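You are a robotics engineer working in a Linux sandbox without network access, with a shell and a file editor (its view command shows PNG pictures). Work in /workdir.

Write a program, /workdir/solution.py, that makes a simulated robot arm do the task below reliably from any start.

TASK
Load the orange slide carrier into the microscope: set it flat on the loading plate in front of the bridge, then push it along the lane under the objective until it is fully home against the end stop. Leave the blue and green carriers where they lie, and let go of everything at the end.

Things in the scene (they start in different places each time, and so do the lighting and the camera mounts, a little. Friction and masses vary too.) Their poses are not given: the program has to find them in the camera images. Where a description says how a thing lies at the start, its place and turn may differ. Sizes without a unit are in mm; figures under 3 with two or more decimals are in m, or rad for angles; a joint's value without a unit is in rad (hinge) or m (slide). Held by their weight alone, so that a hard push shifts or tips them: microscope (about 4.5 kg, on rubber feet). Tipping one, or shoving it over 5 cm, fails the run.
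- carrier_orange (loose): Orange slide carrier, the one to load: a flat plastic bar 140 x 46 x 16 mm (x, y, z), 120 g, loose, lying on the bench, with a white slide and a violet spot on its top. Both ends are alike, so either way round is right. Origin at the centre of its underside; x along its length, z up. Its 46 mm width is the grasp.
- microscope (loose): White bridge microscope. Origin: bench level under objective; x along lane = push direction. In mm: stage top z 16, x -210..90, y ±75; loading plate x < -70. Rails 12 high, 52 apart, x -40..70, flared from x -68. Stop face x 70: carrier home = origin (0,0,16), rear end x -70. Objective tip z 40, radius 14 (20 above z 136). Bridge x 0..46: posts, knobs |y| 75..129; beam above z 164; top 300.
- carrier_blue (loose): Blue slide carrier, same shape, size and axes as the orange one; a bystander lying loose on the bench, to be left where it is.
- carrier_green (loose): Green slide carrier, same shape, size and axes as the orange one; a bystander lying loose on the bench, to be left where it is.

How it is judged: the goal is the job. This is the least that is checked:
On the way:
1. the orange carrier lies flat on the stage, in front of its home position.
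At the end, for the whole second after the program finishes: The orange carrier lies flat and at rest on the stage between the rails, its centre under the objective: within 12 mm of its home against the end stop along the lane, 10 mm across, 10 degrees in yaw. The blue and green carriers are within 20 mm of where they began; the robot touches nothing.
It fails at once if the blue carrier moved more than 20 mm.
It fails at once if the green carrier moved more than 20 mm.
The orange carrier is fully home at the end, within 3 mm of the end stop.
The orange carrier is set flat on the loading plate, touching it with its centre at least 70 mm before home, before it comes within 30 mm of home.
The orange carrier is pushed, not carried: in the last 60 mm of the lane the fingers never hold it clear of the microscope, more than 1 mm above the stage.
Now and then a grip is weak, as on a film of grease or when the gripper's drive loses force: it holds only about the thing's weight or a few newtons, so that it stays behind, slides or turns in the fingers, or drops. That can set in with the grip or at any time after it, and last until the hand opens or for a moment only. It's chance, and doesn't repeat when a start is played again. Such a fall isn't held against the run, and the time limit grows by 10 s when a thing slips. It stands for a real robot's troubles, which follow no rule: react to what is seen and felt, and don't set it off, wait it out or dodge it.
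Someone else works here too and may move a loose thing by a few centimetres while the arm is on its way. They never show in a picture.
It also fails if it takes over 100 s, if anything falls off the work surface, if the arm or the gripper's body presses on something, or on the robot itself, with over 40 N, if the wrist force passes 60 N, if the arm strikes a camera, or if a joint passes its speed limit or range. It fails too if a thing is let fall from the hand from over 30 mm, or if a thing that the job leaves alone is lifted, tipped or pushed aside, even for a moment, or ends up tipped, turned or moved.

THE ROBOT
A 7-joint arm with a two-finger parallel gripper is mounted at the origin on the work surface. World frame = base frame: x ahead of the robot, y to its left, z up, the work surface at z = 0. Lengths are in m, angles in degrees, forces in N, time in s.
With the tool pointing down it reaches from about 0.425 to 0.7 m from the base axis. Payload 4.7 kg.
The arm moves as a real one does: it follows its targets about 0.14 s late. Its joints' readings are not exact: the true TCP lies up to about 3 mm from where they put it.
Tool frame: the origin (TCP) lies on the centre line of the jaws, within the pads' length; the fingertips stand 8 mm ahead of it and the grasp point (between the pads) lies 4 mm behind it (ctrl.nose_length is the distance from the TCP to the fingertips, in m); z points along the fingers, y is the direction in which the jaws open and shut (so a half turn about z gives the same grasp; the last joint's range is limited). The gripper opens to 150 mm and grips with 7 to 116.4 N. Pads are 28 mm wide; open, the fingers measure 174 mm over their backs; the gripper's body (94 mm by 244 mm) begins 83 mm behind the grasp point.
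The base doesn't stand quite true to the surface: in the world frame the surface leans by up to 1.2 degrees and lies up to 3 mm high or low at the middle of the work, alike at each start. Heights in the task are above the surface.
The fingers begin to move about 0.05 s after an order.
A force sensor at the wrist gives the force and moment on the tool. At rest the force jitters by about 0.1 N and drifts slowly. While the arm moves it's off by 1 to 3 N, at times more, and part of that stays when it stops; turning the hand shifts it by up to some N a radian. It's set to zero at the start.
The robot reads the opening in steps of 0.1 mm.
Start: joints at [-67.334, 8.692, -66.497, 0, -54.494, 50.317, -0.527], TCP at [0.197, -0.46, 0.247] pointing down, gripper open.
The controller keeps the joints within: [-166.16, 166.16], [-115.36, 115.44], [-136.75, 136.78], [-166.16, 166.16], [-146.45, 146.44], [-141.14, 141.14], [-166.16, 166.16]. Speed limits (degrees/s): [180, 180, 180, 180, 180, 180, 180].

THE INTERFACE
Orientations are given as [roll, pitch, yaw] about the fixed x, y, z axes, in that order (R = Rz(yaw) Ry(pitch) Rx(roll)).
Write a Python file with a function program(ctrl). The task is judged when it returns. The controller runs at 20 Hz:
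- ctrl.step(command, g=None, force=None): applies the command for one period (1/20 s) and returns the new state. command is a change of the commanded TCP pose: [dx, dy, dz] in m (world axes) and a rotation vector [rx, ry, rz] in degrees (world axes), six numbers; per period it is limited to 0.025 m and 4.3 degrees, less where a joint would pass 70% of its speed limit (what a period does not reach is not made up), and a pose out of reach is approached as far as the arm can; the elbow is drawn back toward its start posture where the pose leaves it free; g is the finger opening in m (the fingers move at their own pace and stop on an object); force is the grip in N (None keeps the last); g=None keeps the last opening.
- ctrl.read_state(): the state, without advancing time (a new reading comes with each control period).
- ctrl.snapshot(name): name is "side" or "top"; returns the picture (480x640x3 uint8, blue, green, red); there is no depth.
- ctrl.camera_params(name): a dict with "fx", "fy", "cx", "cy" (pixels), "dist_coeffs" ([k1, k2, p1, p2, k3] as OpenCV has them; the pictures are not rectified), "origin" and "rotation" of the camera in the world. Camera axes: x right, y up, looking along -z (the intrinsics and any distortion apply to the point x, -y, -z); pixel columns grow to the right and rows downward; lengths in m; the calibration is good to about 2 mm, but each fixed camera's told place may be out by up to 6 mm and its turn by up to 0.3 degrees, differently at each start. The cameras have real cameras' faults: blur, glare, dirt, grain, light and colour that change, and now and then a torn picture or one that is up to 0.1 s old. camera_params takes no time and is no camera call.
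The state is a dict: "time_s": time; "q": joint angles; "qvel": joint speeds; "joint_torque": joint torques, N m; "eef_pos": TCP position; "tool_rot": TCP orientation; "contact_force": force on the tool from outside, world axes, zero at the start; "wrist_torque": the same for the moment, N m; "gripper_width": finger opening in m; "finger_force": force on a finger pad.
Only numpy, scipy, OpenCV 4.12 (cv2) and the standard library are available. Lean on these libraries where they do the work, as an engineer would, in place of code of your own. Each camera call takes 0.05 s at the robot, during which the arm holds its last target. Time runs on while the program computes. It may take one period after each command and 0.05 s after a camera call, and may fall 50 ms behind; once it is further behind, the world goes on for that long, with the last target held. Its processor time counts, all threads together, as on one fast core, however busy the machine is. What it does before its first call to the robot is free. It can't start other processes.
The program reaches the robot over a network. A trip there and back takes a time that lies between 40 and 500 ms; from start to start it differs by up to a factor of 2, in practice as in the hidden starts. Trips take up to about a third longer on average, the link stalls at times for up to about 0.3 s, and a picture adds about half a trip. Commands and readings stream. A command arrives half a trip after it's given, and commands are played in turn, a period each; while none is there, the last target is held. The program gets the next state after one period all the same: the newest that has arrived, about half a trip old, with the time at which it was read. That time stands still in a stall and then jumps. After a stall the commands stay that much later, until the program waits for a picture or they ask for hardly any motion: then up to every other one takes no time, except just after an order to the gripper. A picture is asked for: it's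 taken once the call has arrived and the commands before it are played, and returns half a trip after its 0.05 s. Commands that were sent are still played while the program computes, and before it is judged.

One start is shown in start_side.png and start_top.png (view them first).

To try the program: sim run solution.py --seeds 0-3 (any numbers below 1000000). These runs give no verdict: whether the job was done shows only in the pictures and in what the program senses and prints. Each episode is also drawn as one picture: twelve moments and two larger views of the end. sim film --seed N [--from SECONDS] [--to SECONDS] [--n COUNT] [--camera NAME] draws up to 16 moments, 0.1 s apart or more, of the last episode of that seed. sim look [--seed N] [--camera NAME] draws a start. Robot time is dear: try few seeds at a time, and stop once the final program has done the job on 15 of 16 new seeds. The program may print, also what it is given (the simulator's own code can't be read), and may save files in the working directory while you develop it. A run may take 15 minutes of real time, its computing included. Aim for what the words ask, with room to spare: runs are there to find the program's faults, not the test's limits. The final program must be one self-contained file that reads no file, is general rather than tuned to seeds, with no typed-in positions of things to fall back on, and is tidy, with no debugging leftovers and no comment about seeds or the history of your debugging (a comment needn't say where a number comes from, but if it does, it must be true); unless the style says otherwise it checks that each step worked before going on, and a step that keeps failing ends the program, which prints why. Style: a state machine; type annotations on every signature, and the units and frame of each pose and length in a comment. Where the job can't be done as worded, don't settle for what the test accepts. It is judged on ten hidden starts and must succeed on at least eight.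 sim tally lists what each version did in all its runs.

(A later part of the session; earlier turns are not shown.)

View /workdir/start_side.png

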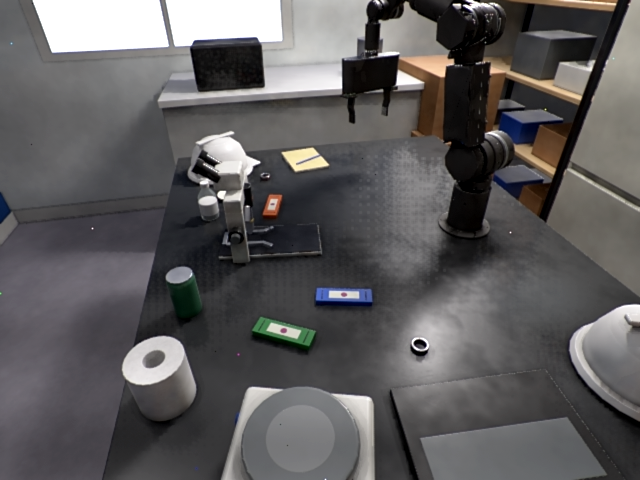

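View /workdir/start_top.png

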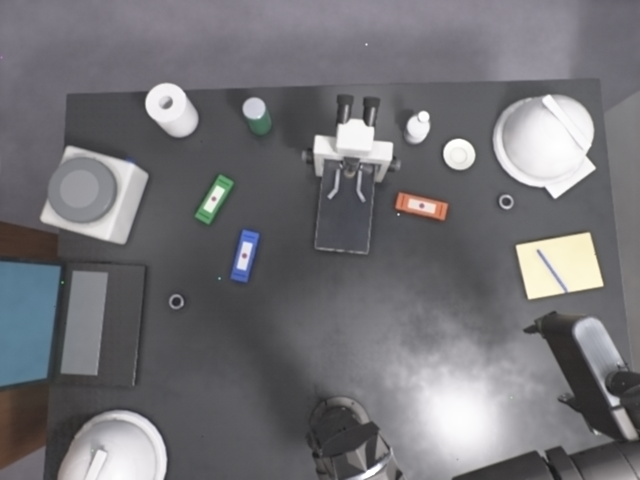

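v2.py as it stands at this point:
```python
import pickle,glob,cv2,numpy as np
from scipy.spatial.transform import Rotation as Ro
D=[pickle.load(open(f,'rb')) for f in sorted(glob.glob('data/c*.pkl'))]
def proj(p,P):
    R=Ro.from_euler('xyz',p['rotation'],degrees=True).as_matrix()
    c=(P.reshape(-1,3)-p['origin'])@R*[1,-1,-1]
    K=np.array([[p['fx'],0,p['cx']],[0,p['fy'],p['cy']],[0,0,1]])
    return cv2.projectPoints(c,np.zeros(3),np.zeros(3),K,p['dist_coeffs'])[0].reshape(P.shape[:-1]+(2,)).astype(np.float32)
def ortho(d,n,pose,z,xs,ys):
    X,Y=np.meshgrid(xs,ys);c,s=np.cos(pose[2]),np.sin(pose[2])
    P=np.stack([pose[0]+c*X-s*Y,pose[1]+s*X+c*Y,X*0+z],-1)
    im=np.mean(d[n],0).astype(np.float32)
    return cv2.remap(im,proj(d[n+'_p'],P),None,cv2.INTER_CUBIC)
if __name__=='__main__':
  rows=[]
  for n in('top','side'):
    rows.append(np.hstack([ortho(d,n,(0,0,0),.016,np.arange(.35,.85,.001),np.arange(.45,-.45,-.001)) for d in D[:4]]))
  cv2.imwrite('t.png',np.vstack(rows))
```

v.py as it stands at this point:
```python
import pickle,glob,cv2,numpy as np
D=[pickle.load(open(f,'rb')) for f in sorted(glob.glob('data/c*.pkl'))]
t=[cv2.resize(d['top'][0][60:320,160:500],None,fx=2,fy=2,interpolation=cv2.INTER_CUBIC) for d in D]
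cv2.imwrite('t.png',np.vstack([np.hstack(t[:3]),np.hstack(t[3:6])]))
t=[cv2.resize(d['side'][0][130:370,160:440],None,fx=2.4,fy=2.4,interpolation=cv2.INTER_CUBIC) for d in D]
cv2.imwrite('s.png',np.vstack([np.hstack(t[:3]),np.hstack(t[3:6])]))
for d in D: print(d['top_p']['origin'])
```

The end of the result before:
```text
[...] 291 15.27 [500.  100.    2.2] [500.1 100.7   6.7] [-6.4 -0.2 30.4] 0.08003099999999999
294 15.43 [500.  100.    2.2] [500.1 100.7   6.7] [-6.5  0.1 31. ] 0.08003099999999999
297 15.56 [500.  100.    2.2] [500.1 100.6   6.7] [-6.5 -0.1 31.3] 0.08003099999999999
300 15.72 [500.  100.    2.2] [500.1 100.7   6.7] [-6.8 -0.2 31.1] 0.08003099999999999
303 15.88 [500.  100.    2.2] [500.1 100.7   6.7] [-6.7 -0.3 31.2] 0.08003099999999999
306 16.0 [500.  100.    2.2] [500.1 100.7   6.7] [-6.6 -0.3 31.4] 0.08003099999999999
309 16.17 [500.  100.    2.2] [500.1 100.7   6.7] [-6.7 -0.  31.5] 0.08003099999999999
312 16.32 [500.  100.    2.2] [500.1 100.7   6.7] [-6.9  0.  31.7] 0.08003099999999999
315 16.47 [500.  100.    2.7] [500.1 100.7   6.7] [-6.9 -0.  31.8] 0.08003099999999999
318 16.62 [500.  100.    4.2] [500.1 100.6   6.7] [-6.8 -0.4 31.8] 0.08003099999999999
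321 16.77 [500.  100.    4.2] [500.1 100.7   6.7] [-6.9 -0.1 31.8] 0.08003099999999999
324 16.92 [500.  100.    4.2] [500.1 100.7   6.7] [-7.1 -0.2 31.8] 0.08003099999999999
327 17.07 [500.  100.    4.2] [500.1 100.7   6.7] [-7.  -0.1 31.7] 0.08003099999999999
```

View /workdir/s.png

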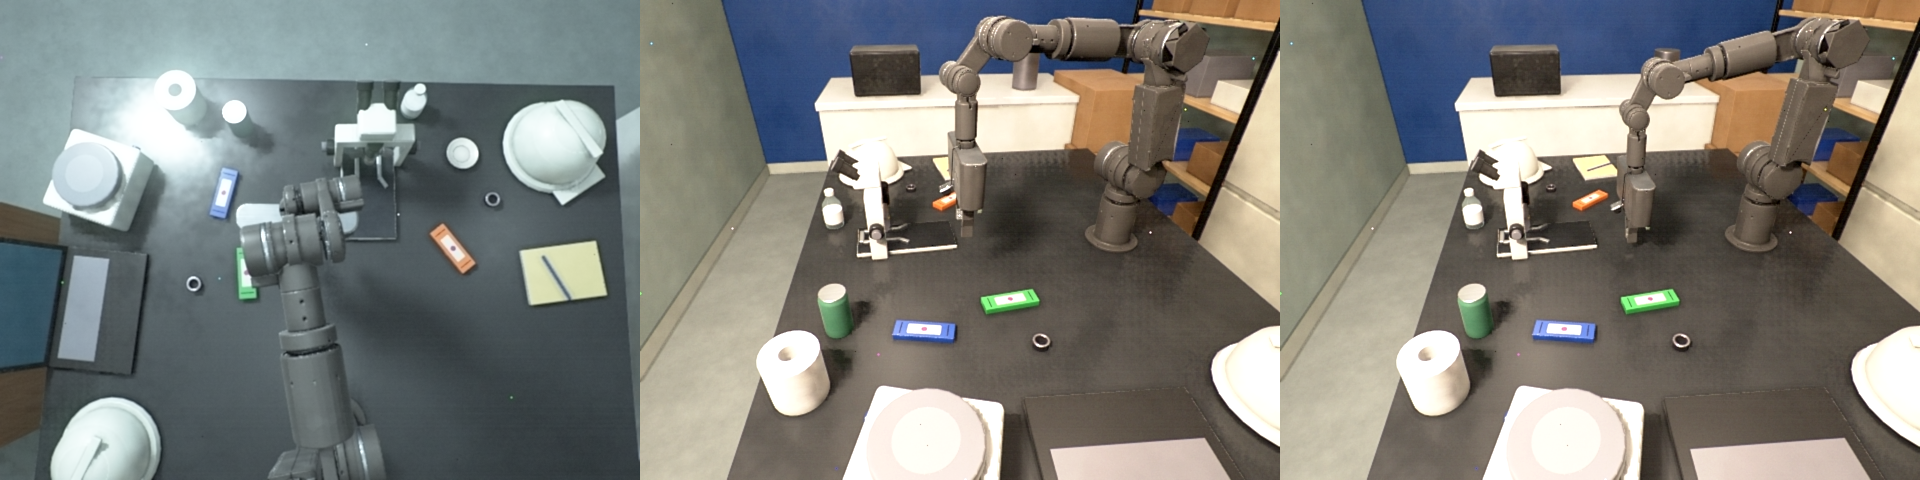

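```bash
cd /workdir; python3 -c "
import pickle,numpy as np,cv2
np.set_printoptions(suppress=True,linewidth=150)
L=pickle.load(open('log1.pkl','rb'))
for i,(c,s) in enumerate(L):
  if 260<i<272 or 348<i<390 and i%2==0: print(i,round(s['time_s'],2),(c*1000).round(1),(s['eef_pos']*1000).round(1),s['contact_force'].round(1),s['gripper_width'],s['finger_force'])
a=cv2.imread('e_side.png')[110:270,200:380];b=cv2.imread('e_side2.png')[110:270,220:400]
cv2.imwrite('s.png',cv2.resize(np.hstack([a,b]),None,fx=5,fy=5,interpolation=cv2.INTER_CUBIC))
"
for s in $(seq 10 33); do sim look --seed $s --camera top >/dev/null; done; ls pics; python3 -c "
import cv2,numpy as np,glob
f=sorted(glob.glob('pics/look_*.png'),key=lambda s:int(s.split('_')[1][:-4]))[-24:]
t=[cv2.imread(x)[60:330,140:500] for x in f]
cv2.imwrite('t.png',np.vstack([np.hstack(t[i:i+6]) for i in range(0,24,6)]))"
```

View /workdir/s.png

View /workdir/t.png

```text
261 13.74 [500.  100.    5.2] [499.9 100.6   8.1] [-0.3 -1.1  3.4] 0.08003099999999999 0.0
262 13.8 [500.  100.    4.8] [499.9 100.7   7.7] [-0.7 -1.   3.6] 0.08003099999999999 0.0
263 13.85 [500.  100.    4.4] [499.9 100.7   7.3] [-0.4 -1.2  3.3] 0.08003099999999999 0.0
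264 13.92 [500. 100.   4.] [499.9 100.6   6.9] [-0.7 -0.9  5.3] 0.08003099999999999 0.9763364132959396
265 13.97 [500.  100.    3.6] [500.  100.7   6.9] [-0.8 -0.7  7.1] 0.08003099999999999 1.6331402189098299
266 14.02 [500.  100.    3.2] [500.  100.7   6.8] [-1.4 -0.4 11.6] 0.08003099999999999 4.37402340117842
267 14.06 [500.  100.    3.2] [500.  100.7   6.8] [-2.3 -0.7 11.8] 0.08003099999999999 3.9603358623571694
268 14.12 [500.  100.    3.2] [500.  100.7   6.8] [-2.5 -0.3 14.7] 0.08003099999999999 5.635332375532016
269 14.17 [500.  100.    3.2] [500.  100.6   6.8] [-3.2 -0.2 17.5] 0.08003099999999999 7.224353465717286
270 14.21 [500.  100.    3.2] [500.  100.7   6.8] [-3.6 -0.5 18.7] 0.08003099999999999 7.6245454559102654
271 14.27 [500.  100.    3.2] [500.  100.7   6.7] [-4.4 -0.  21.5] 0.08003099999999999 9.062306735936012
350 18.23 [500.  100.    6.2] [500.1 100.7   6.7] [-6.6 -0.  32. ] 0.08003099999999999 14.209790995773801
352 18.32 [500.  100.    8.8] [500.1 100.7   6.7] [-6.8 -0.1 31.7] 0.08003099999999999 14.205082017033419
354 18.41 [500. 100.  16.] [500.1 100.6   6.7] [-6.9 -0.3 31.9] 0.08003099999999999 14.211388314433862
356 18.52 [500.  100.   26.5] [500.1 100.7   6.7] [-7.  -0.3 32. ] 0.08003099999999999 14.200569018539682
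358 18.62 [500.  100.   39.2] [500.1 100.7   6.7] [-5.9  0.1 30.9] 0.08003099999999999 13.71717333648121
360 18.7 [500.  100.   53.1] [500.  100.6   6.8] [-1.4  0.3 16. ] 0.08003099999999999 6.548918404150754
362 18.81 [500. 100.  67.] [498.8 100.4   8.8] [ 0.  -0.6  0.3] 0.08003099999999999 0.0
364 18.93 [500.  100.   79.7] [495.5  99.8  22.8] [-1.1 -1.1  4.2] 0.08003099999999999 0.0
366 19.02 [500.  100.   90.2] [497.9 100.3  37.1] [-0.  -0.1  3.1] 0.08003099999999999 0.0
368 19.12 [500.  100.   97.4] [499.3 100.6  52.9] [-0.4 -0.9  3.3] 0.08003099999999999 0.0
370 19.22 [500. 100. 100.] [499.8 100.7  67.3] [-0.3 -1.2  3.2] 0.08003099999999999 0.0
372 19.31 [500. 100. 100.] [500.1 100.7  79.1] [ 0.4 -1.4  2.7] 0.08003099999999999 0.0
374 19.42 [500. 100. 100.] [500.2 100.7  90.1] [-0.3 -1.7  4. ] 0.08003099999999999 0.0
376 19.52 [500. 100. 100.] [500.2 100.7  96.3] [ 0.2 -1.2  3.7] 0.08003099999999999 0.0
378 19.6 [500. 100. 100.] [500.  100.7  98.4] [-0.1 -1.   3.5] 0.069628 0.0
380 19.72 [500. 100. 100.] [499.5 100.6  98.9] [ 0.2 -0.6  3.2] 0.045423 0.0
382 19.82 [500. 100. 100.] [499.6 100.6  99.1] [-0.  -0.9  3.1] 0.023896 0.0
384 19.92 [500. 100. 100.] [499.6 100.6  99.2] [-0.2 -0.8  3.3] 0.016995 0.0
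386 20.02 [499.8  99.7  99.8] [499.7 100.6  99.3] [ 0.1 -0.4  3.3] 0.016068 0.0
388 20.12 [498.   97.2  98.3] [499.7 100.6  99.4] [-0.1 -0.7  3.1] 0.015965 0.0
film_7_3.png
look_1.png
look_10.png
look_11.png
look_12.png
look_13.png
look_14.png
look_15.png
look_16.png
look_17.png
look_18.png
look_19.png
look_2.png
look_20.png
look_21.png
look_22.png
look_23.png
look_24.png
look_25.png
look_26.png
look_27.png
look_28.png
look_29.png
look_3.png
look_30.png
look_4.png
look_5.png
look_6.png
look_7.png
look_8.png
look_9.png
```

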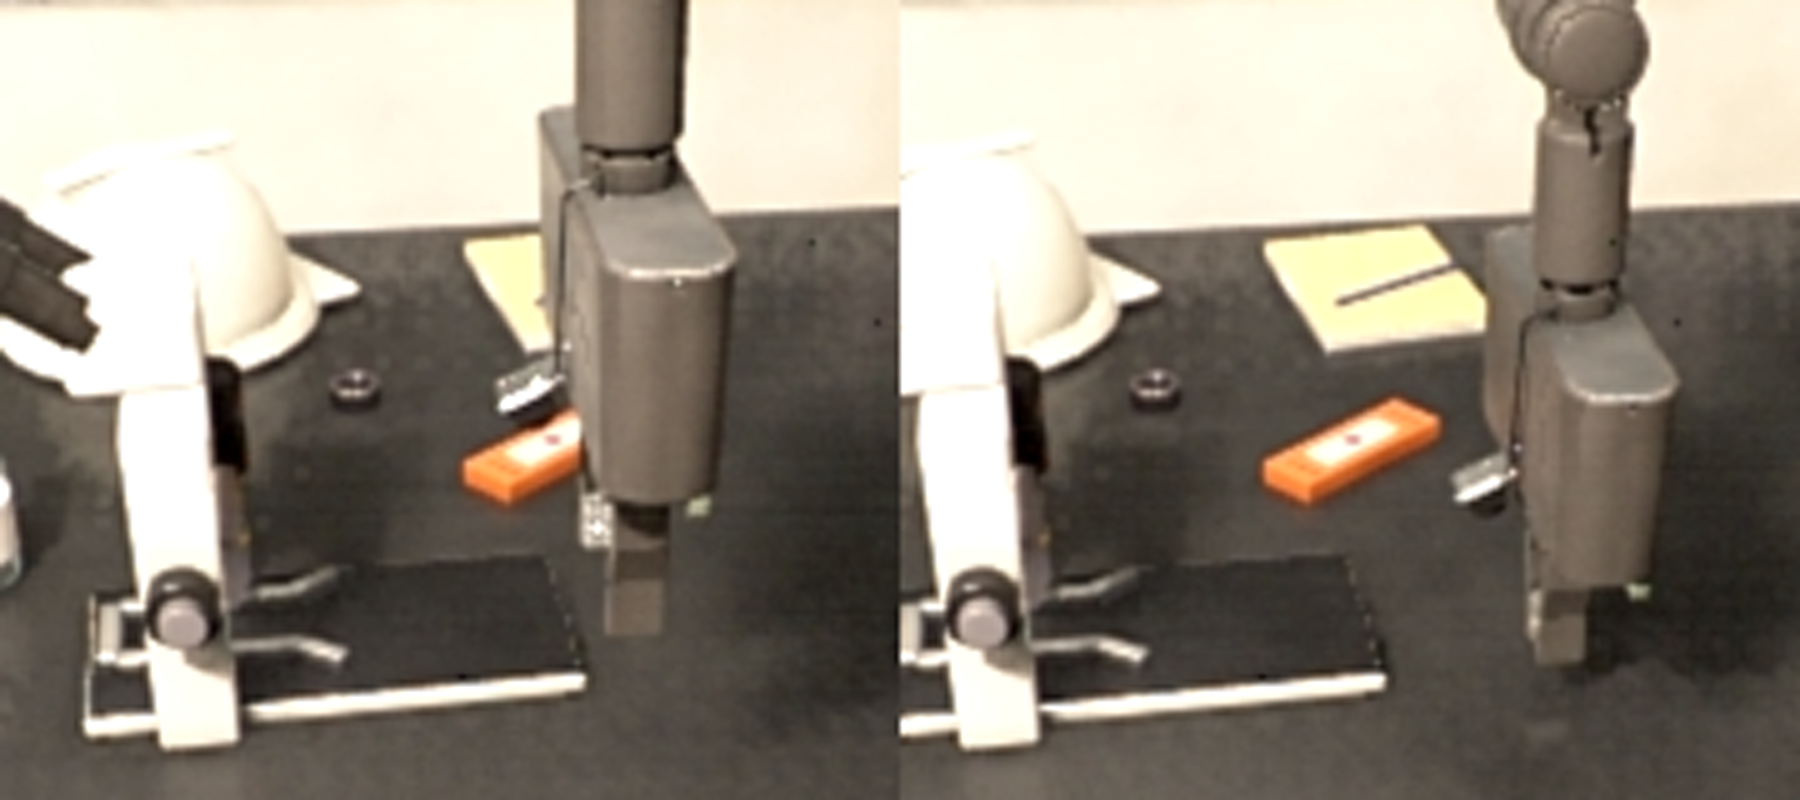

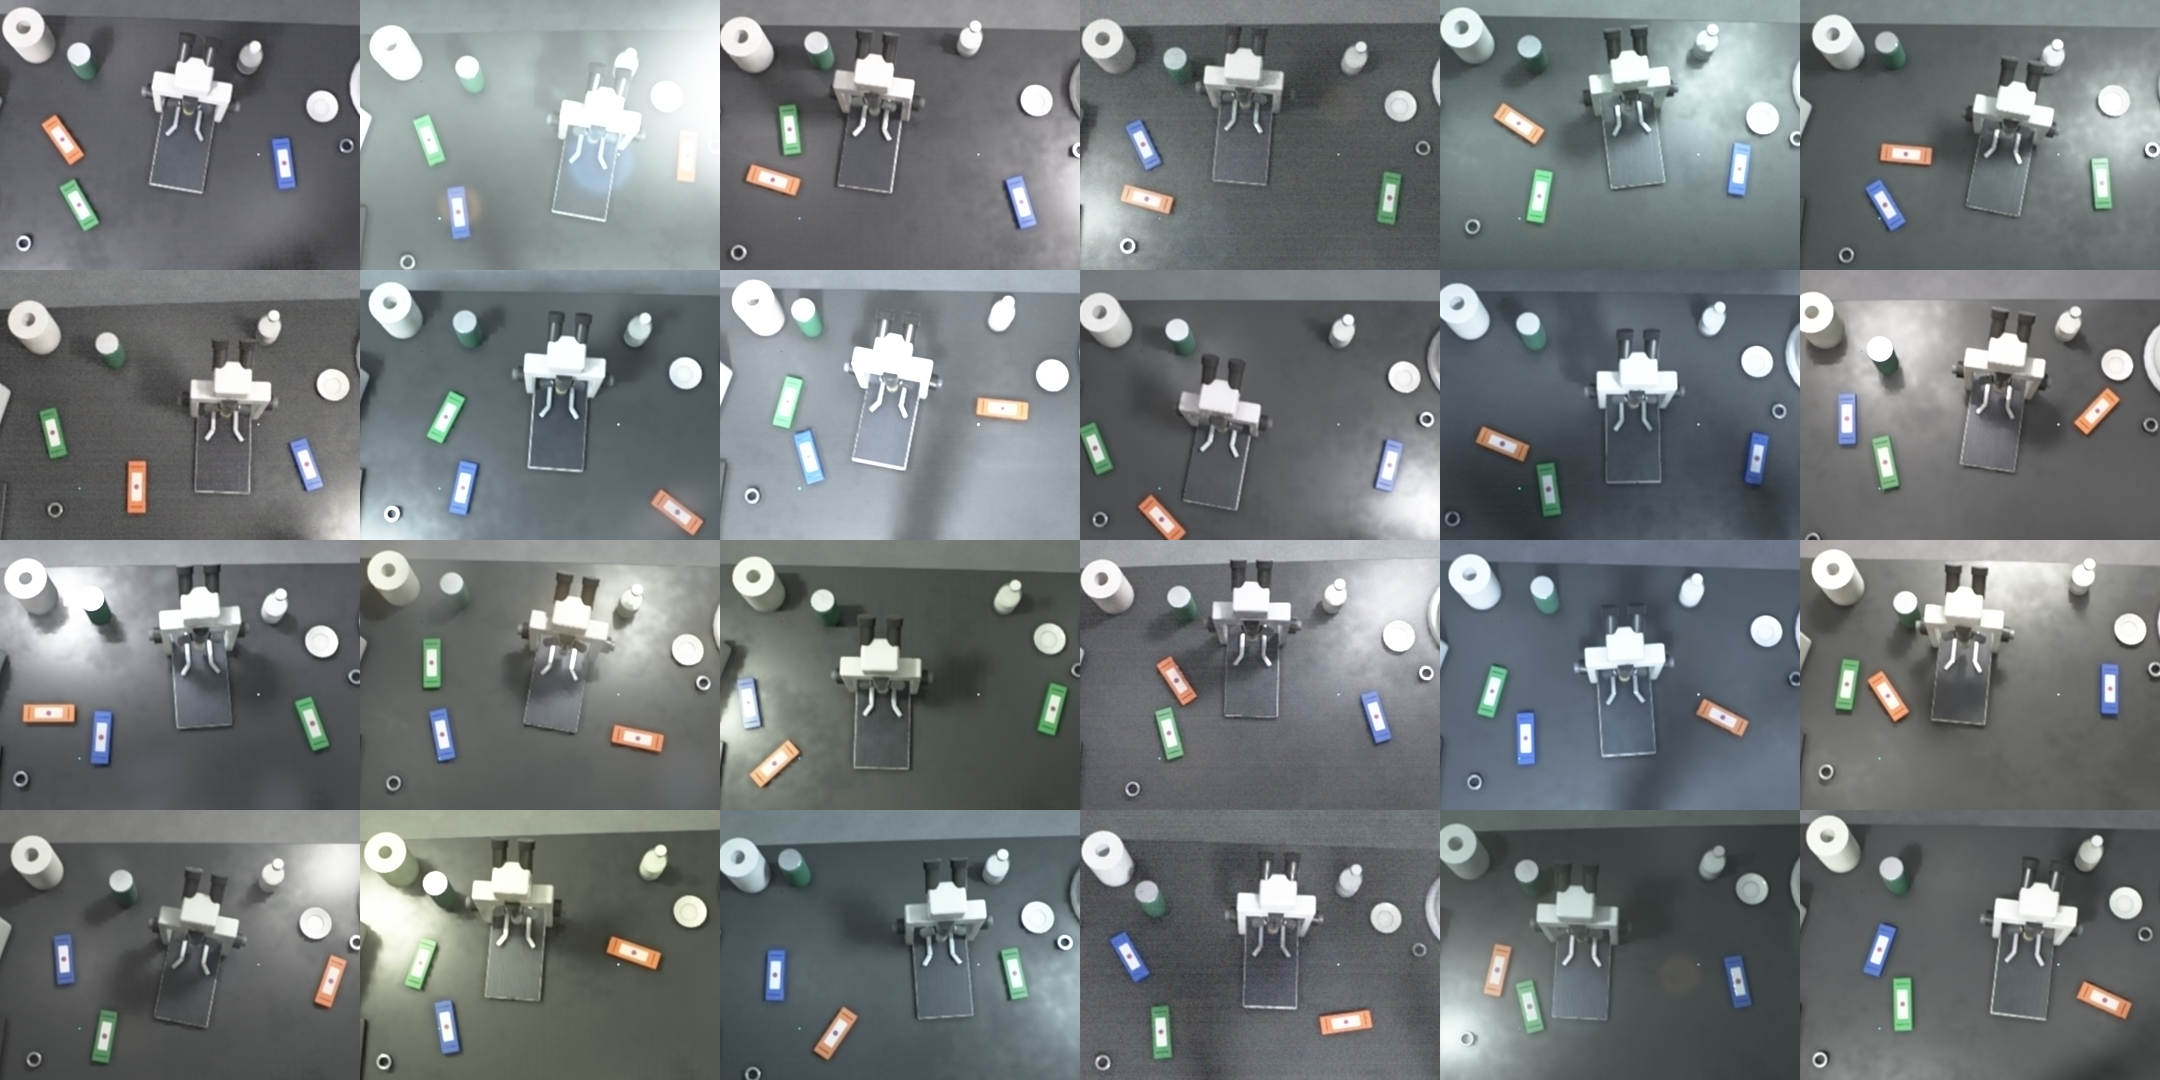

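```bash
cd /workdir; cat > solution.py <<'E'
"""Load the orange slide carrier into the microscope.

State machine: SURVEY -> APPROACH -> GRASP -> CARRY -> SET_DOWN -> SURVEY -> PUSH -> VERIFY.
A step that fails goes back to SURVEY; one that keeps failing ends the program with the reason.

Units are m, rad, N and s unless a comment says otherwise. Frames:
  world    the robot's base frame.
  lane     the microscope's frame: origin at bench level under the objective, x the push direction.
  carrier  origin at the centre of the underside, x along the length.
  hand     origin midway between the fingertips, x towards the housing on the gripper's face,
           y along the jaws' travel, z up.
"""
from __future__ import annotations

from collections import Counter
from dataclasses import dataclass
from enum import Enum, auto
from itertools import product
from typing import Any, Callable, Optional, Sequence

import cv2
import numpy as np
from scipy.spatial.transform import Rotation

Array = np.ndarray
Planar = np.ndarray    # [x, y (m), yaw (rad)], world frame unless stated
HandPose = np.ndarray  # [x, y, z of the fingertips (m), heading, backward lean (rad)], world frame
Rect = tuple[float, float, float, float]  # x min, x max, y min, y max (m)

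# Carrier (m, carrier frame).
HALF_LENGTH, HALF_WIDTH, THICKNESS = 0.070, 0.023, 0.016
CARRIER: Rect = (-HALF_LENGTH, HALF_LENGTH, -HALF_WIDTH, HALF_WIDTH)
SLIDE: Rect = (-0.038, 0.038, -0.013, 0.013)

# Microscope (m, lane frame).
STAGE_Z, RAIL_Z = 0.016, 0.028
STAGE: Rect = (-0.210, 0.090, -0.075, 0.075)
RAILS: Rect = (-0.068, 0.070, -0.050, 0.050)
TALL_PARTS: tuple[Rect, ...] = ((0.0, 0.150, -0.129, 0.129), (-0.020, 0.020, -0.060, 0.060))
GATE_X = -0.240  # the hand lines up with the lane here, behind the stage
PLACE_X = -0.145  # the carrier's centre on the loading plate

# Hand (m, hand frame).
PAD_HALF_WIDTH, FINGER_THICKNESS = 0.014, 0.012
HAND_PARTS: tuple[Rect, ...] = ((-0.047, 0.047, -0.122, 0.122), (0.0, 0.070, -0.030, 0.030))

# Fingertip heights (m).
TRAVEL_Z = 0.100  # world frame
GRIP_CLEARANCE = 0.004  # above what the carrier lies on
CARRY_LIFT = 0.036  # above the grasp
SHIFT_LIFT = 0.010  # above the grasp, for a correction on the plate
PUSH_CLEARANCE = 0.007  # above the stage
HEIGHT_DOUBT = 0.012  # how far the bench may lie from z = 0, the arm's own error included

PUSH_LEAN = np.radians(12)  # keeps the gripper's housing clear of the objective
PUSH_OPENING = 0.014  # m; both fingers bear on the carrier's end
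GRIP_FORCE, LIGHT_GRIP, CONTACT_FORCE = 35.0, 8.0, 5.0  # N
READY_ACROSS, READY_YAW = 0.005, np.radians(4)  # lane frame: aligned well enough to push
HOME_TOLERANCE = 0.0025  # m along the lane

PERIOD = 0.05  # s
DEADLINE = 95.0  # s
SLIP_ALLOWANCE = 10.0  # s
MAX_FAILURES = 4  # per state


class StepFailed(Exception):
    """A step did not work; it may be tried again after a new look."""


# ------------------------------------------------------------------------------------ geometry

def wrap(angle: float, period: float = 2 * np.pi) -> float:
    """The equivalent of an angle (rad) that is nearest to zero."""
    return (angle + period / 2) % period - period / 2


def to_world(frame: Planar, points: Any) -> Array:
    """Points (..., 2) given in a frame (m) -> world (m)."""
    cos, sin = np.cos(frame[2]), np.sin(frame[2])
    return np.asarray(points) @ np.array([[cos, sin], [-sin, cos]]) + frame[:2]


def to_local(frame: Planar, points: Any) -> Array:
    """World points (..., 2) (m) -> a frame (m)."""
    return to_world(np.array([0.0, 0.0, -frame[2]]), np.asarray(points) - frame[:2])


def corners(rect: Rect, margin: float = 0.0) -> Array:
    """The corners (4, 2) of a rectangle grown by a margin (m), in the rectangle's frame."""
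    x0, x1, y0, y1 = np.add(rect, [-margin, margin, -margin, margin])
    return np.array([[x0, y0], [x1, y0], [x1, y1], [x0, y1]])


def overlap(frame_a: Planar, rects_a: Sequence[Rect], frame_b: Planar, rects_b: Sequence[Rect],
            margin: float) -> float:
    """The area (mm^2) that two things share seen from above, the second grown by a margin (m)."""
    return sum(cv2.intersectConvexConvex(np.float32(1000 * to_world(frame_a, corners(a))),
                                         np.float32(1000 * to_world(frame_b, corners(b, margin))))[0]
               for a, b in product(rects_a, rects_b))


def hand_pose(frame: Planar, x: float, y: float, z: float, lean: float = 0.0) -> HandPose:
    """The hand at (x, y) of a frame and at world height z (m), heading along the frame's x."""
    return np.array([*to_world(frame, [x, y]), z, frame[2], lean])


def footprint(pose: HandPose) -> Planar:
    """The hand frame seen from above."""
    return pose[[0, 1, 3]]


def arc(start: HandPose, goal: HandPose, bulge: float) -> Array:
    """Hand poses on a swing about the base, whose radius is changed by bulge (m) at half way."""
    share = np.linspace(0.0, 1.0, 21)
    path = start + np.outer(share, goal - start)
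    ends = np.array([start, goal])
    radius = np.interp(share, [0, 1], np.hypot(ends[:, 0], ends[:, 1])) + bulge * np.sin(np.pi * share)
    azimuth = np.interp(share, [0, 1], np.arctan2(ends[:, 1], ends[:, 0]))
    path[:, 0], path[:, 1] = radius * np.cos(azimuth), radius * np.sin(azimuth)
    return path


# -------------------------------------------------------------------------------------- vision

@dataclass(frozen=True)
class Model:
    """How a thing looks: convex parts, painted in turn, and the area that is compared."""
    parts: tuple[tuple[Array, float], ...]  # vertices (n, 3) in the thing's frame (m); shade 0..1
    window: Rect  # the thing's frame, on the plane at the height of THICKNESS
    channel: Callable[[Array], Array]  # BGR picture -> image in which shade 1 is bright
    min_score: float  # the least correlation that counts as a sighting


@dataclass(frozen=True)
class Sighting:
    pose: Planar
    score: float  # correlation with the model


def prism(outline: Any, *heights: float) -> Array:
    """Vertices (n, 3) of an outline (m) repeated at the given heights (m)."""
    return np.array([[x, y, z] for z in heights for x, y in outline])


def dominance(index: int) -> Callable[[Array], Array]:
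    """A channel that tells how far one of blue, green and red stands above the other two."""
    def channel(picture: Array) -> Array:
        others = np.maximum(picture[..., index - 1], picture[..., index - 2])
        return np.maximum(picture[..., index] - others, 0.0)
    return channel


def whiteness(picture: Array) -> Array:
    """A channel in which white is bright and every strong colour is dark."""
    return np.minimum(np.minimum(picture[..., 0], picture[..., 1]), picture[..., 2])


def carrier_model(colour: int, window: Rect = (-0.084, 0.084, -0.046, 0.046)) -> Model:
    """A coloured bar with a white slide; window in the carrier frame (m)."""
    parts = ((prism(corners(CARRIER), 0.0, THICKNESS), 1.0), (prism(corners(SLIDE), THICKNESS), 0.0))
    return Model(parts, window, dominance(colour), 0.62)


def microscope_model() -> Model:
    """The white base that rims the dark stage, and the flared rails, up to the bridge."""
    parts = [(prism(corners(STAGE), 0.002, STAGE_Z - 0.001), 1.0),
             (prism(corners(STAGE, -0.002), STAGE_Z), 0.0)]
    straight = np.array([[-0.040, 0.026], [0.070, 0.026], [0.070, 0.034], [-0.040, 0.034]])
    flare = np.array([[-0.040, 0.026], [-0.037, 0.034], [-0.064, 0.049], [-0.068, 0.042]])
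    for outline, side in product((straight, flare), (1, -1)):
        parts.append((prism(outline * [1, side], RAIL_Z), 1.0))
    return Model(tuple(parts), (-0.226, -0.016, -0.090, 0.090), whiteness, 0.45)


BLUE, GREEN, ORANGE = (carrier_model(colour) for colour in range(3))
ORANGE_REAR = carrier_model(2, (-0.084, -0.022, -0.036, 0.036))  # what the bridge leaves in view
MICROSCOPE = microscope_model()


def edges(image: Array, cell: float, noise: float) -> Array:
    """Band-pass an image with cells of a given size (m), and even out contrast above the noise."""
    band = cv2.GaussianBlur(image, (0, 0), 0.002 / cell) - cv2.GaussianBlur(image, (0, 0), 0.006 / cell)
    return band / np.sqrt(cv2.GaussianBlur(band * band, (0, 0), 0.012 / cell) + noise ** 2)


class View:
    """One picture, in which things that lie flat are found by matching on a level plane."""

    COARSE, FINE = 0.003, 0.001  # cell sizes (m)

    def __init__(self, picture: Array, params: dict[str, Any]) -> None:
        self.picture = picture.astype(np.float32)
        self.origin = np.asarray(params["origin"], float)  # m, world
        self.rotation = Rotation.from_euler("xyz", params["rotation"], degrees=True).as_matrix()
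        self.matrix = np.array([[params["fx"], 0, params["cx"]], [0, params["fy"], params["cy"]], [0, 0, 1]])
        self.distortion = np.asarray(params["dist_coeffs"], float)

    @staticmethod
    def size(rect: Rect, cell: float) -> tuple[int, int]:
        """Columns and rows of a grid that has its first cell at a rectangle's least corner (m)."""
        return round((rect[1] - rect[0]) / cell) + 1, round((rect[3] - rect[2]) / cell) + 1

    def rectified(self, model: Model, frame: Planar, rect: Rect, base: float, cell: float) -> Array:
        """Edges over a rectangle of a frame, for a thing that stands at world height base (m)."""
        first, along, across = to_world(frame, np.array([[0, 0], [cell, 0], [0, cell]]) + rect[::2])
        plane = np.array([[*(along - first), 0], [*(across - first), 0], [*first, base + THICKNESS]]).T
        plane[:, 2] -= self.origin
        to_ray = np.diag([1.0, -1.0, -1.0]) @ self.rotation.T @ plane
        maps = cv2.initUndistortRectifyMap(self.matrix, self.distortion, np.linalg.inv(to_ray), np.eye(3),
                                           self.size(rect, cell), cv2.CV_32FC1)
        image = cv2.remap(model.channel(self.picture), *maps, cv2.INTER_LINEAR, borderMode=cv2.BORDER_REPLICATE)
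        return edges(image, cell, 4.0)

    def expected(self, model: Model, pose: Planar, base: float, cell: float) -> Array:
        """The edges that the model's window would show with the thing at a pose and height (m)."""
        eye = np.array([*to_local(pose, self.origin[:2]), self.origin[2] - base])
        columns, rows = self.size(model.window, cell)
        split = round(cell / 0.0005)
        canvas = np.zeros((rows * split, columns * split), np.float32)
        for vertices, shade in model.parts:
            rays = vertices - eye
            flat = eye[:2] + rays[:, :2] * (THICKNESS - eye[2]) / rays[:, 2:]
            cells = ((flat - model.window[::2]) / cell + 0.5) * split - 0.5
            cv2.fillConvexPoly(canvas, cv2.convexHull(np.int32(np.round(cells * 16))), shade, shift=4)
        return edges(cv2.resize(canvas, (columns, rows), interpolation=cv2.INTER_AREA), cell, 0.05)

    def refine(self, model: Model, pose: Planar, base: float) -> Optional[Sighting]:
        """Fit the model from a rough pose, for a thing that stands at world height base (m)."""
        least = np.array(model.window[::2])
        for _ in range(2):
            try:
                score, warp = cv2.findTransformECC(
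                    self.expected(model, pose, base, self.FINE),
                    self.rectified(model, pose, model.window, base, self.FINE),
                    np.eye(2, 3, dtype=np.float32), cv2.MOTION_EUCLIDEAN,
                    (cv2.TERM_CRITERIA_COUNT | cv2.TERM_CRITERIA_EPS, 15, 1e-4), None, 1)
            except cv2.error:
                return None
            shift = least + warp[:, 2] * self.FINE - warp[:, :2] @ least
            pose = np.array([*to_world(pose, shift), pose[2] + np.arctan2(warp[1, 0], warp[0, 0])])
        return Sighting(pose, score) if score >= model.min_score else None

    def find(self, model: Model, frame: Planar, area: Rect, turn: float, base: float = 0.0) -> Optional[Sighting]:
        """Search for a thing with its origin in an area (m) of a frame, turned from the frame by
        up to turn (rad), and standing at world height base (m)."""
        cell = self.COARSE
        half = int(np.linalg.norm(corners(model.window), axis=1).max() / cell)
        padded = tuple(np.add(area, np.array([-1, 1, -1, 1]) * half * cell))
        scene = self.rectified(model, frame, padded, base, cell)
        middle = to_world(frame, corners(area).mean(axis=0))
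        peaks = []
        for angle in np.linspace(-turn, turn, 2 * int(np.ceil(turn / np.radians(4))) + 1):
            patch = self.expected(model, np.array([*middle, frame[2] + angle]), base, cell)
            spin = cv2.getRotationMatrix2D((0, 0), -np.degrees(angle), 1.0)
            spin[:, 2] = spin[:, :2] @ model.window[::2] / cell + half
            patch = cv2.warpAffine(patch, spin, (2 * half + 1, 2 * half + 1))
            _, value, _, place = cv2.minMaxLoc(cv2.matchTemplate(scene, patch, cv2.TM_CCORR))
            position = to_world(frame, np.array(place) * cell + area[::2])
            peaks.append((value / np.linalg.norm(patch), np.array([*position, frame[2] + angle])))
        return self.refine(model, max(peaks, key=lambda peak: peak[0])[1], base)
E
cat > tv.py <<'E'
import pickle,glob,cv2,numpy as np,time
from solution import *
cv2.setNumThreads(1)
np.set_printoptions(suppress=True,precision=1,linewidth=170)
D=[pickle.load(open(f,'rb')) for f in sorted(glob.glob('data/c*.pkl'))]
W=np.zeros(3)
def f(s): return 'None' if s is None else f"{s.pose[0]*1e3:.1f} {s.pose[1]*1e3:.1f} {np.degrees(s.pose[2]):.2f} ({s.score:.2f})"
acc=[];acc2=[]
from v2 import ortho
for d in D:
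  for n in('top','side'):
    for name,m,area,turn in(('mic',MICROSCOPE,(.5,.85,-.3,.3),np.pi/3),('or',ORANGE,(.25,.8,-.55,.55),np.pi/2),('bl',BLUE,(.25,.8,-.55,.55),np.pi/2),('gr',GREEN,(.25,.8,-.55,.55),np.pi/2)):
      if n=='side' and name!='or': continue
      t=time.process_time();r=[View(p,d[n+'_p']).find(m,W,area,turn) for p in d[n]]
      print(n,name,' | '.join(map(f,r)),round((time.process_time()-t)/4,2))
      if name=='mic' and r[0]: acc.append(ortho(d,n,r[0].pose,.028,np.arange(-.24,.06,.0005),np.arange(-.1,.1,.0005)))
      if name=='or' and n=='top' and r[0]: acc2.append(ortho(d,n,r[0].pose,.016,np.arange(-.15,.15,.0005),np.arange(-.1,.1,.0005)))
a=np.hstack([np.mean(acc,0),np.mean(acc2,0)]).clip(0,255).astype(np.uint8)
a=cv2.resize(a,None,fx=1.5,fy=1.5)
for v,_ in MICROSCOPE.parts[2:]: cv2.polylines(a,[np.int32((v[:,:2]+[.24,.1])*3000)],True,(0,0,255))
for v in (CARRIER,SLIDE): cv2.polylines(a,[np.int32((corners(v)+[.45,.1])*3000)],True,(255,0,0))
cv2.imwrite('t.png',a)
E
python3 tv.py
```

View /workdir/t.png

```text
top mic 714.4 -79.6 1.78 (0.75) | 714.4 -79.6 1.81 (0.75) | 714.4 -79.6 1.79 (0.75) | 714.4 -79.6 1.80 (0.75) 0.16
top or 482.2 -320.6 39.49 (0.69) | 482.2 -320.5 39.53 (0.69) | 482.2 -320.6 39.55 (0.69) | 482.1 -320.6 39.51 (0.69) 0.06
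top bl 623.7 323.9 -12.63 (0.73) | 623.7 323.9 -12.62 (0.73) | 623.7 323.8 -12.65 (0.73) | 623.7 323.9 -12.58 (0.73) 0.07
top gr 401.1 251.0 5.56 (0.68) | 401.2 251.0 5.47 (0.68) | 401.1 251.0 5.45 (0.68) | 401.1 251.0 5.48 (0.68) 0.06
side or None | None | None | None 0.06
top mic 685.1 49.0 -11.27 (0.82) | 685.1 49.0 -11.28 (0.82) | 685.1 49.0 -11.28 (0.82) | 685.1 49.0 -11.27 (0.82) 0.13
top or 644.8 269.9 -60.70 (0.76) | 644.8 269.9 -60.70 (0.76) | 644.8 269.9 -60.75 (0.76) | 644.8 269.9 -60.79 (0.76) 0.07
top bl 434.5 296.5 -21.81 (0.72) | 434.5 296.5 -21.79 (0.72) | 434.5 296.5 -21.77 (0.72) | 434.5 296.5 -21.83 (0.72) 0.07
top gr 507.2 -304.2 5.91 (0.71) | 507.2 -304.2 5.95 (0.71) | 507.2 -304.2 5.93 (0.71) | 507.2 -304.1 5.99 (0.72) 0.06
side or 638.7 275.9 -60.60 (0.67) | 638.5 277.4 -60.62 (0.83) | None | 638.7 275.9 -60.60 (0.67) 0.07
top mic 672.8 -0.4 10.25 (0.68) | 672.8 -0.4 10.24 (0.68) | 672.8 -0.4 10.25 (0.68) | 672.8 -0.4 10.24 (0.68) 0.15
top or 516.6 287.4 -3.29 (0.75) | 516.6 287.4 -3.26 (0.75) | 516.6 287.4 -3.31 (0.75) | 516.6 287.4 -3.27 (0.75) 0.06
top bl 573.6 -209.1 15.14 (0.66) | 573.6 -209.1 15.10 (0.67) | 573.6 -209.1 15.08 (0.66) | 573.6 -209.1 15.16 (0.67) 0.08
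top gr 626.6 393.3 -12.16 (0.75) | 626.7 393.3 -12.12 (0.75) | 626.7 393.3 -12.17 (0.75) | 626.7 393.3 -12.22 (0.75) 0.08
side or None | None | None | None 0.08
top mic 700.9 43.3 -9.36 (0.80) | 700.9 43.3 -9.36 (0.80) | 700.9 43.3 -9.33 (0.81) | 700.9 43.3 -9.33 (0.81) 0.15
top or 542.7 268.0 -5.88 (0.73) | 542.7 268.0 -5.99 (0.73) | 542.7 268.0 -5.96 (0.72) | 542.7 268.0 -5.98 (0.73) 0.07
top bl 486.5 -333.0 -26.79 (0.64) | 486.5 -332.8 -26.44 (0.64) | 486.3 -332.7 -26.75 (0.66) | 486.5 -332.8 -26.51 (0.66) 0.07
top gr 366.9 300.5 4.70 (0.72) | 366.9 300.4 4.65 (0.72) | 367.0 300.5 4.65 (0.72) | 366.9 300.5 4.80 (0.73) 0.07
side or 544.1 277.4 -5.95 (0.83) | 543.9 276.1 -5.68 (0.69) | 543.9 276.1 -5.83 (0.69) | 544.1 277.5 -5.93 (0.85) 0.07
top mic 700.8 -32.7 -5.04 (0.79) | 700.8 -32.7 -5.04 (0.80) | 700.8 -32.7 -5.05 (0.79) | 700.8 -32.7 -5.05 (0.79) 0.14
top or 557.3 438.4 -6.41 (0.80) | 557.2 438.5 -6.42 (0.81) | 557.4 438.4 -6.39 (0.80) | 557.4 438.4 -6.40 (0.80) 0.08
top bl None | 421.8 300.6 -17.10 (0.63) | None | None 0.07
top gr 501.4 -304.3 14.62 (0.79) | 501.4 -304.3 14.57 (0.79) | 501.4 -304.3 14.55 (0.79) | 501.4 -304.4 14.54 (0.79) 0.07
side or None | None | None | None 0.07
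top mic 675.7 -32.7 -9.75 (0.80) | 675.7 -32.7 -9.75 (0.80) | 675.7 -32.6 -9.75 (0.80) | 675.7 -32.7 -9.75 (0.80) 0.16
top or 419.5 200.7 61.92 (0.66) | 419.6 200.8 61.89 (0.66) | 419.6 200.8 61.94 (0.66) | 419.6 200.8 61.95 (0.67) 0.08
top bl 468.3 -268.1 3.69 (0.73) | 468.5 -268.1 3.67 (0.72) | 468.5 -268.1 3.71 (0.72) | 468.6 -268.1 3.72 (0.73) 0.08
top gr 593.1 361.2 -18.42 (0.70) | 593.1 361.1 -18.49 (0.71) | 593.1 361.1 -18.53 (0.71) | 593.1 361.1 -18.51 (0.71) 0.08
side or 421.1 199.8 62.28 (0.76) | 421.0 199.6 62.33 (0.70) | 420.7 199.2 62.60 (0.67) | 421.0 199.6 62.44 (0.70) 0.08
```

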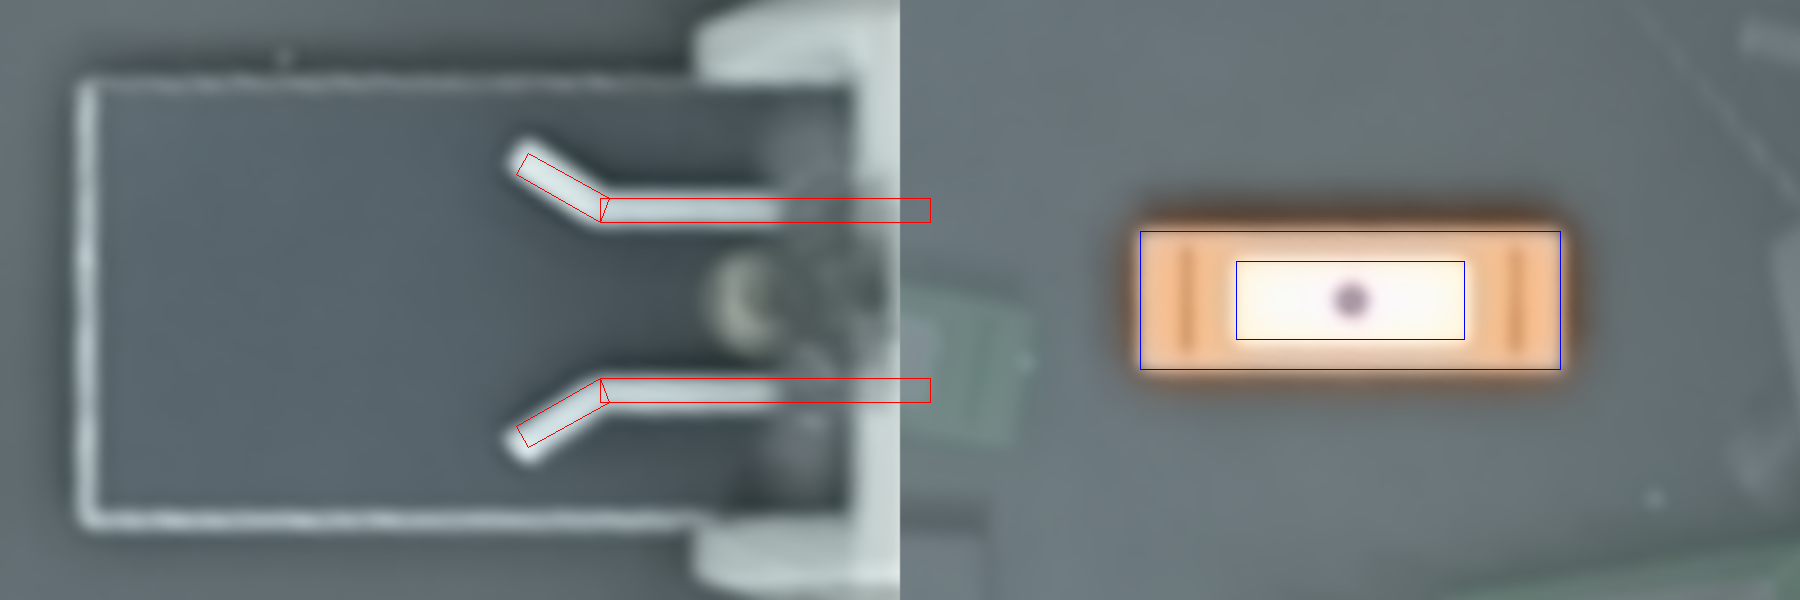

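```bash
cd /workdir; python3 - <<'E'
import re
s=open('solution.py').read()
s=s.replace('''    min_score: float  #''','''    blur: float  # m; how blurred that channel is
    min_score: float  #''')
s=s.replace("dominance(colour), 0.62)","dominance(colour), 0.004, 0.5)").replace("whiteness, 0.45)","whiteness, 0.002, 0.45)")
s=s.replace('''def edges(image: Array, cell: float, noise: float) -> Array:
    """Band-pass an image with cells of a given size (m), and even out contrast above the noise."""
    band = cv2.GaussianBlur(image, (0, 0), 0.002 / cell) - cv2.GaussianBlur(image, (0, 0), 0.006 / cell)
    return band / np.sqrt(cv2.GaussianBlur(band * band, (0, 0), 0.012 / cell) + noise ** 2)''','''def edges(image: Array, scale: float, noise: float) -> Array:
    """Band-pass an image at a scale (cells), and even out all contrast above the noise level."""
    band = cv2.GaussianBlur(image, (0, 0), 0.8 * scale) - cv2.GaussianBlur(image, (0, 0), 2.5 * scale)
    return band / np.sqrt(cv2.GaussianBlur(band * band, (0, 0), 4 * scale) + noise ** 2)''')
s=s.replace("edges(image, cell, 4.0)","edges(image, model.blur / cell, 4.0)")
s=s.replace('''        return edges(cv2.resize(canvas, (columns, rows), interpolation=cv2.INTER_AREA), cell, 0.05)''','''        image = cv2.resize(canvas, (columns, rows), interpolation=cv2.INTER_AREA)
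        return edges(cv2.GaussianBlur(image, (0, 0), model.blur / cell), model.blur / cell, 0.05)''')
open('solution.py','w').write(s)
E
python3 tv.py; cat > tv2.py <<'E'
import pickle,glob,cv2,numpy as np
from solution import *
D=[pickle.load(open(f,'rb')) for f in sorted(glob.glob('data/c*.pkl'))]
rows=[]
for n in('top','side'):
  a=[];b=[];c=[]
  for d in D:
    v=View(d[n][0],d[n+'_p']);s=v.find(ORANGE,np.zeros(3),(.25,.8,-.55,.55),np.pi/2) or View(d['top'][0],d['top_p']).find(ORANGE,np.zeros(3),(.25,.8,-.55,.55),np.pi/2)
    a.append(v.rectified(ORANGE,s.pose,ORANGE.window,0,.001));b.append(v.expected(ORANGE,s.pose,0,.001))
  rows+=[np.hstack(a),np.hstack(b)]
cv2.imwrite('t.png',cv2.resize(np.uint8((np.vstack(rows)*60+128).clip(0,255)),None,fx=1.6,fy=1.6))
E
python3 tv2.py
```

View /workdir/t.png

```text
top mic 714.3 -79.7 1.77 (0.80) | 714.4 -79.6 1.80 (0.80) | 714.3 -79.6 1.79 (0.80) | 714.3 -79.6 1.79 (0.80) 0.16
top or 482.3 -320.4 39.52 (0.97) | 482.3 -320.3 39.50 (0.97) | 482.3 -320.4 39.53 (0.97) | 482.3 -320.4 39.53 (0.97) 0.08
top bl 623.8 324.2 -12.70 (0.93) | 623.8 324.1 -12.69 (0.91) | 623.8 324.1 -12.71 (0.91) | 623.8 324.1 -12.66 (0.92) 0.08
top gr 401.1 250.9 5.52 (0.96) | 401.3 251.0 5.45 (0.96) | 401.2 250.9 5.47 (0.96) | 401.2 251.0 5.53 (0.96) 0.08
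side or None | 476.3 -335.6 39.45 (0.74) | 476.2 -335.6 39.53 (0.74) | 474.6 -337.4 40.18 (0.66) 0.09
top mic 685.0 49.0 -11.26 (0.86) | 685.1 49.0 -11.27 (0.86) | 685.0 49.0 -11.27 (0.86) | 685.0 49.0 -11.27 (0.86) 0.17
top or 645.1 269.8 -60.72 (0.96) | 645.1 269.8 -60.73 (0.97) | 645.1 269.8 -60.73 (0.96) | 645.1 269.7 -60.75 (0.96) 0.08
top bl 434.8 296.6 -21.86 (0.93) | 434.8 296.6 -21.85 (0.93) | 434.8 296.6 -21.86 (0.93) | 434.9 296.6 -21.85 (0.92) 0.08
top gr 507.3 -304.2 5.97 (0.96) | 507.4 -304.2 5.97 (0.96) | 507.3 -304.2 5.97 (0.96) | 507.3 -304.2 5.96 (0.96) 0.08
side or 638.6 277.8 -60.95 (0.78) | 638.2 278.4 -60.89 (0.93) | None | 638.6 277.8 -60.96 (0.78) 0.09
top mic 672.8 -0.3 10.25 (0.72) | 672.8 -0.4 10.25 (0.72) | 672.8 -0.3 10.25 (0.72) | 672.8 -0.3 10.25 (0.72) 0.17
top or 517.1 287.5 -3.28 (0.94) | 517.1 287.5 -3.28 (0.94) | 517.1 287.5 -3.30 (0.94) | 517.0 287.5 -3.29 (0.94) 0.08
top bl 573.9 -209.2 15.08 (0.87) | 573.9 -209.2 15.07 (0.87) | 573.9 -209.2 15.06 (0.87) | 573.9 -209.2 15.09 (0.87) 0.08
top gr 627.0 393.5 -12.13 (0.96) | 627.0 393.5 -12.11 (0.96) | 627.0 393.5 -12.11 (0.96) | 627.0 393.5 -12.13 (0.96) 0.08
side or 528.7 334.2 -2.94 (0.56) | 525.3 282.6 -2.76 (0.56) | 528.6 333.8 -2.99 (0.56) | 524.5 283.1 -2.82 (0.76) 0.09
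top mic 700.9 43.3 -9.36 (0.82) | 700.9 43.3 -9.37 (0.83) | 700.9 43.3 -9.34 (0.83) | 700.9 43.3 -9.33 (0.83) 0.17
top or 542.7 268.1 -5.81 (0.95) | 542.8 268.1 -6.09 (0.94) | 542.8 268.0 -5.85 (0.93) | 542.5 268.1 -5.94 (0.94) 0.08
top bl 486.8 -333.2 -26.78 (0.93) | 486.6 -333.1 -26.64 (0.92) | 486.7 -333.0 -26.74 (0.93) | 486.8 -333.0 -26.52 (0.93) 0.08
top gr 367.0 300.5 4.68 (0.96) | 367.0 300.4 4.57 (0.95) | 366.9 300.5 4.67 (0.95) | 366.9 300.5 4.66 (0.95) 0.08
side or 544.1 277.6 -5.94 (0.95) | 544.0 277.4 -5.91 (0.84) | 544.0 277.4 -5.91 (0.84) | 544.1 277.6 -5.92 (0.96) 0.08
top mic 700.8 -32.7 -5.04 (0.84) | 700.8 -32.7 -5.03 (0.84) | 700.8 -32.7 -5.04 (0.83) | 700.8 -32.7 -5.04 (0.84) 0.13
top or 557.3 438.3 -6.36 (0.95) | 557.3 438.4 -6.39 (0.95) | 557.3 438.1 -6.35 (0.94) | 557.3 438.1 -6.35 (0.94) 0.08
top bl 422.1 300.6 -17.08 (0.78) | 422.1 300.7 -17.07 (0.81) | 422.1 300.6 -17.05 (0.76) | 422.1 300.6 -17.03 (0.78) 0.06
top gr 501.5 -304.6 14.59 (0.96) | 501.5 -304.6 14.60 (0.96) | 501.5 -304.6 14.58 (0.96) | 501.5 -304.6 14.57 (0.96) 0.06
side or 563.4 496.9 -5.90 (0.55) | 563.5 496.5 -6.01 (0.55) | 564.2 496.9 -6.09 (0.55) | 563.3 496.9 -5.94 (0.55) 0.07
top mic 675.7 -32.7 -9.76 (0.84) | 675.6 -32.7 -9.76 (0.84) | 675.7 -32.6 -9.76 (0.84) | 675.7 -32.7 -9.76 (0.84) 0.12
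top or 419.7 200.9 61.93 (0.90) | 419.7 201.0 61.91 (0.89) | 419.7 201.0 61.93 (0.89) | 419.7 201.0 61.92 (0.91) 0.08
top bl 468.7 -268.5 3.64 (0.93) | 468.8 -268.4 3.66 (0.93) | 468.8 -268.4 3.67 (0.93) | 468.8 -268.4 3.66 (0.94) 0.07
top gr 593.2 361.3 -18.46 (0.95) | 593.2 361.3 -18.46 (0.95) | 593.2 361.3 -18.47 (0.95) | 593.3 361.3 -18.47 (0.95) 0.06
side or 421.1 199.5 62.42 (0.89) | 421.3 199.8 62.42 (0.85) | 421.1 199.5 62.39 (0.84) | 421.2 199.8 62.43 (0.84) 0.06
```

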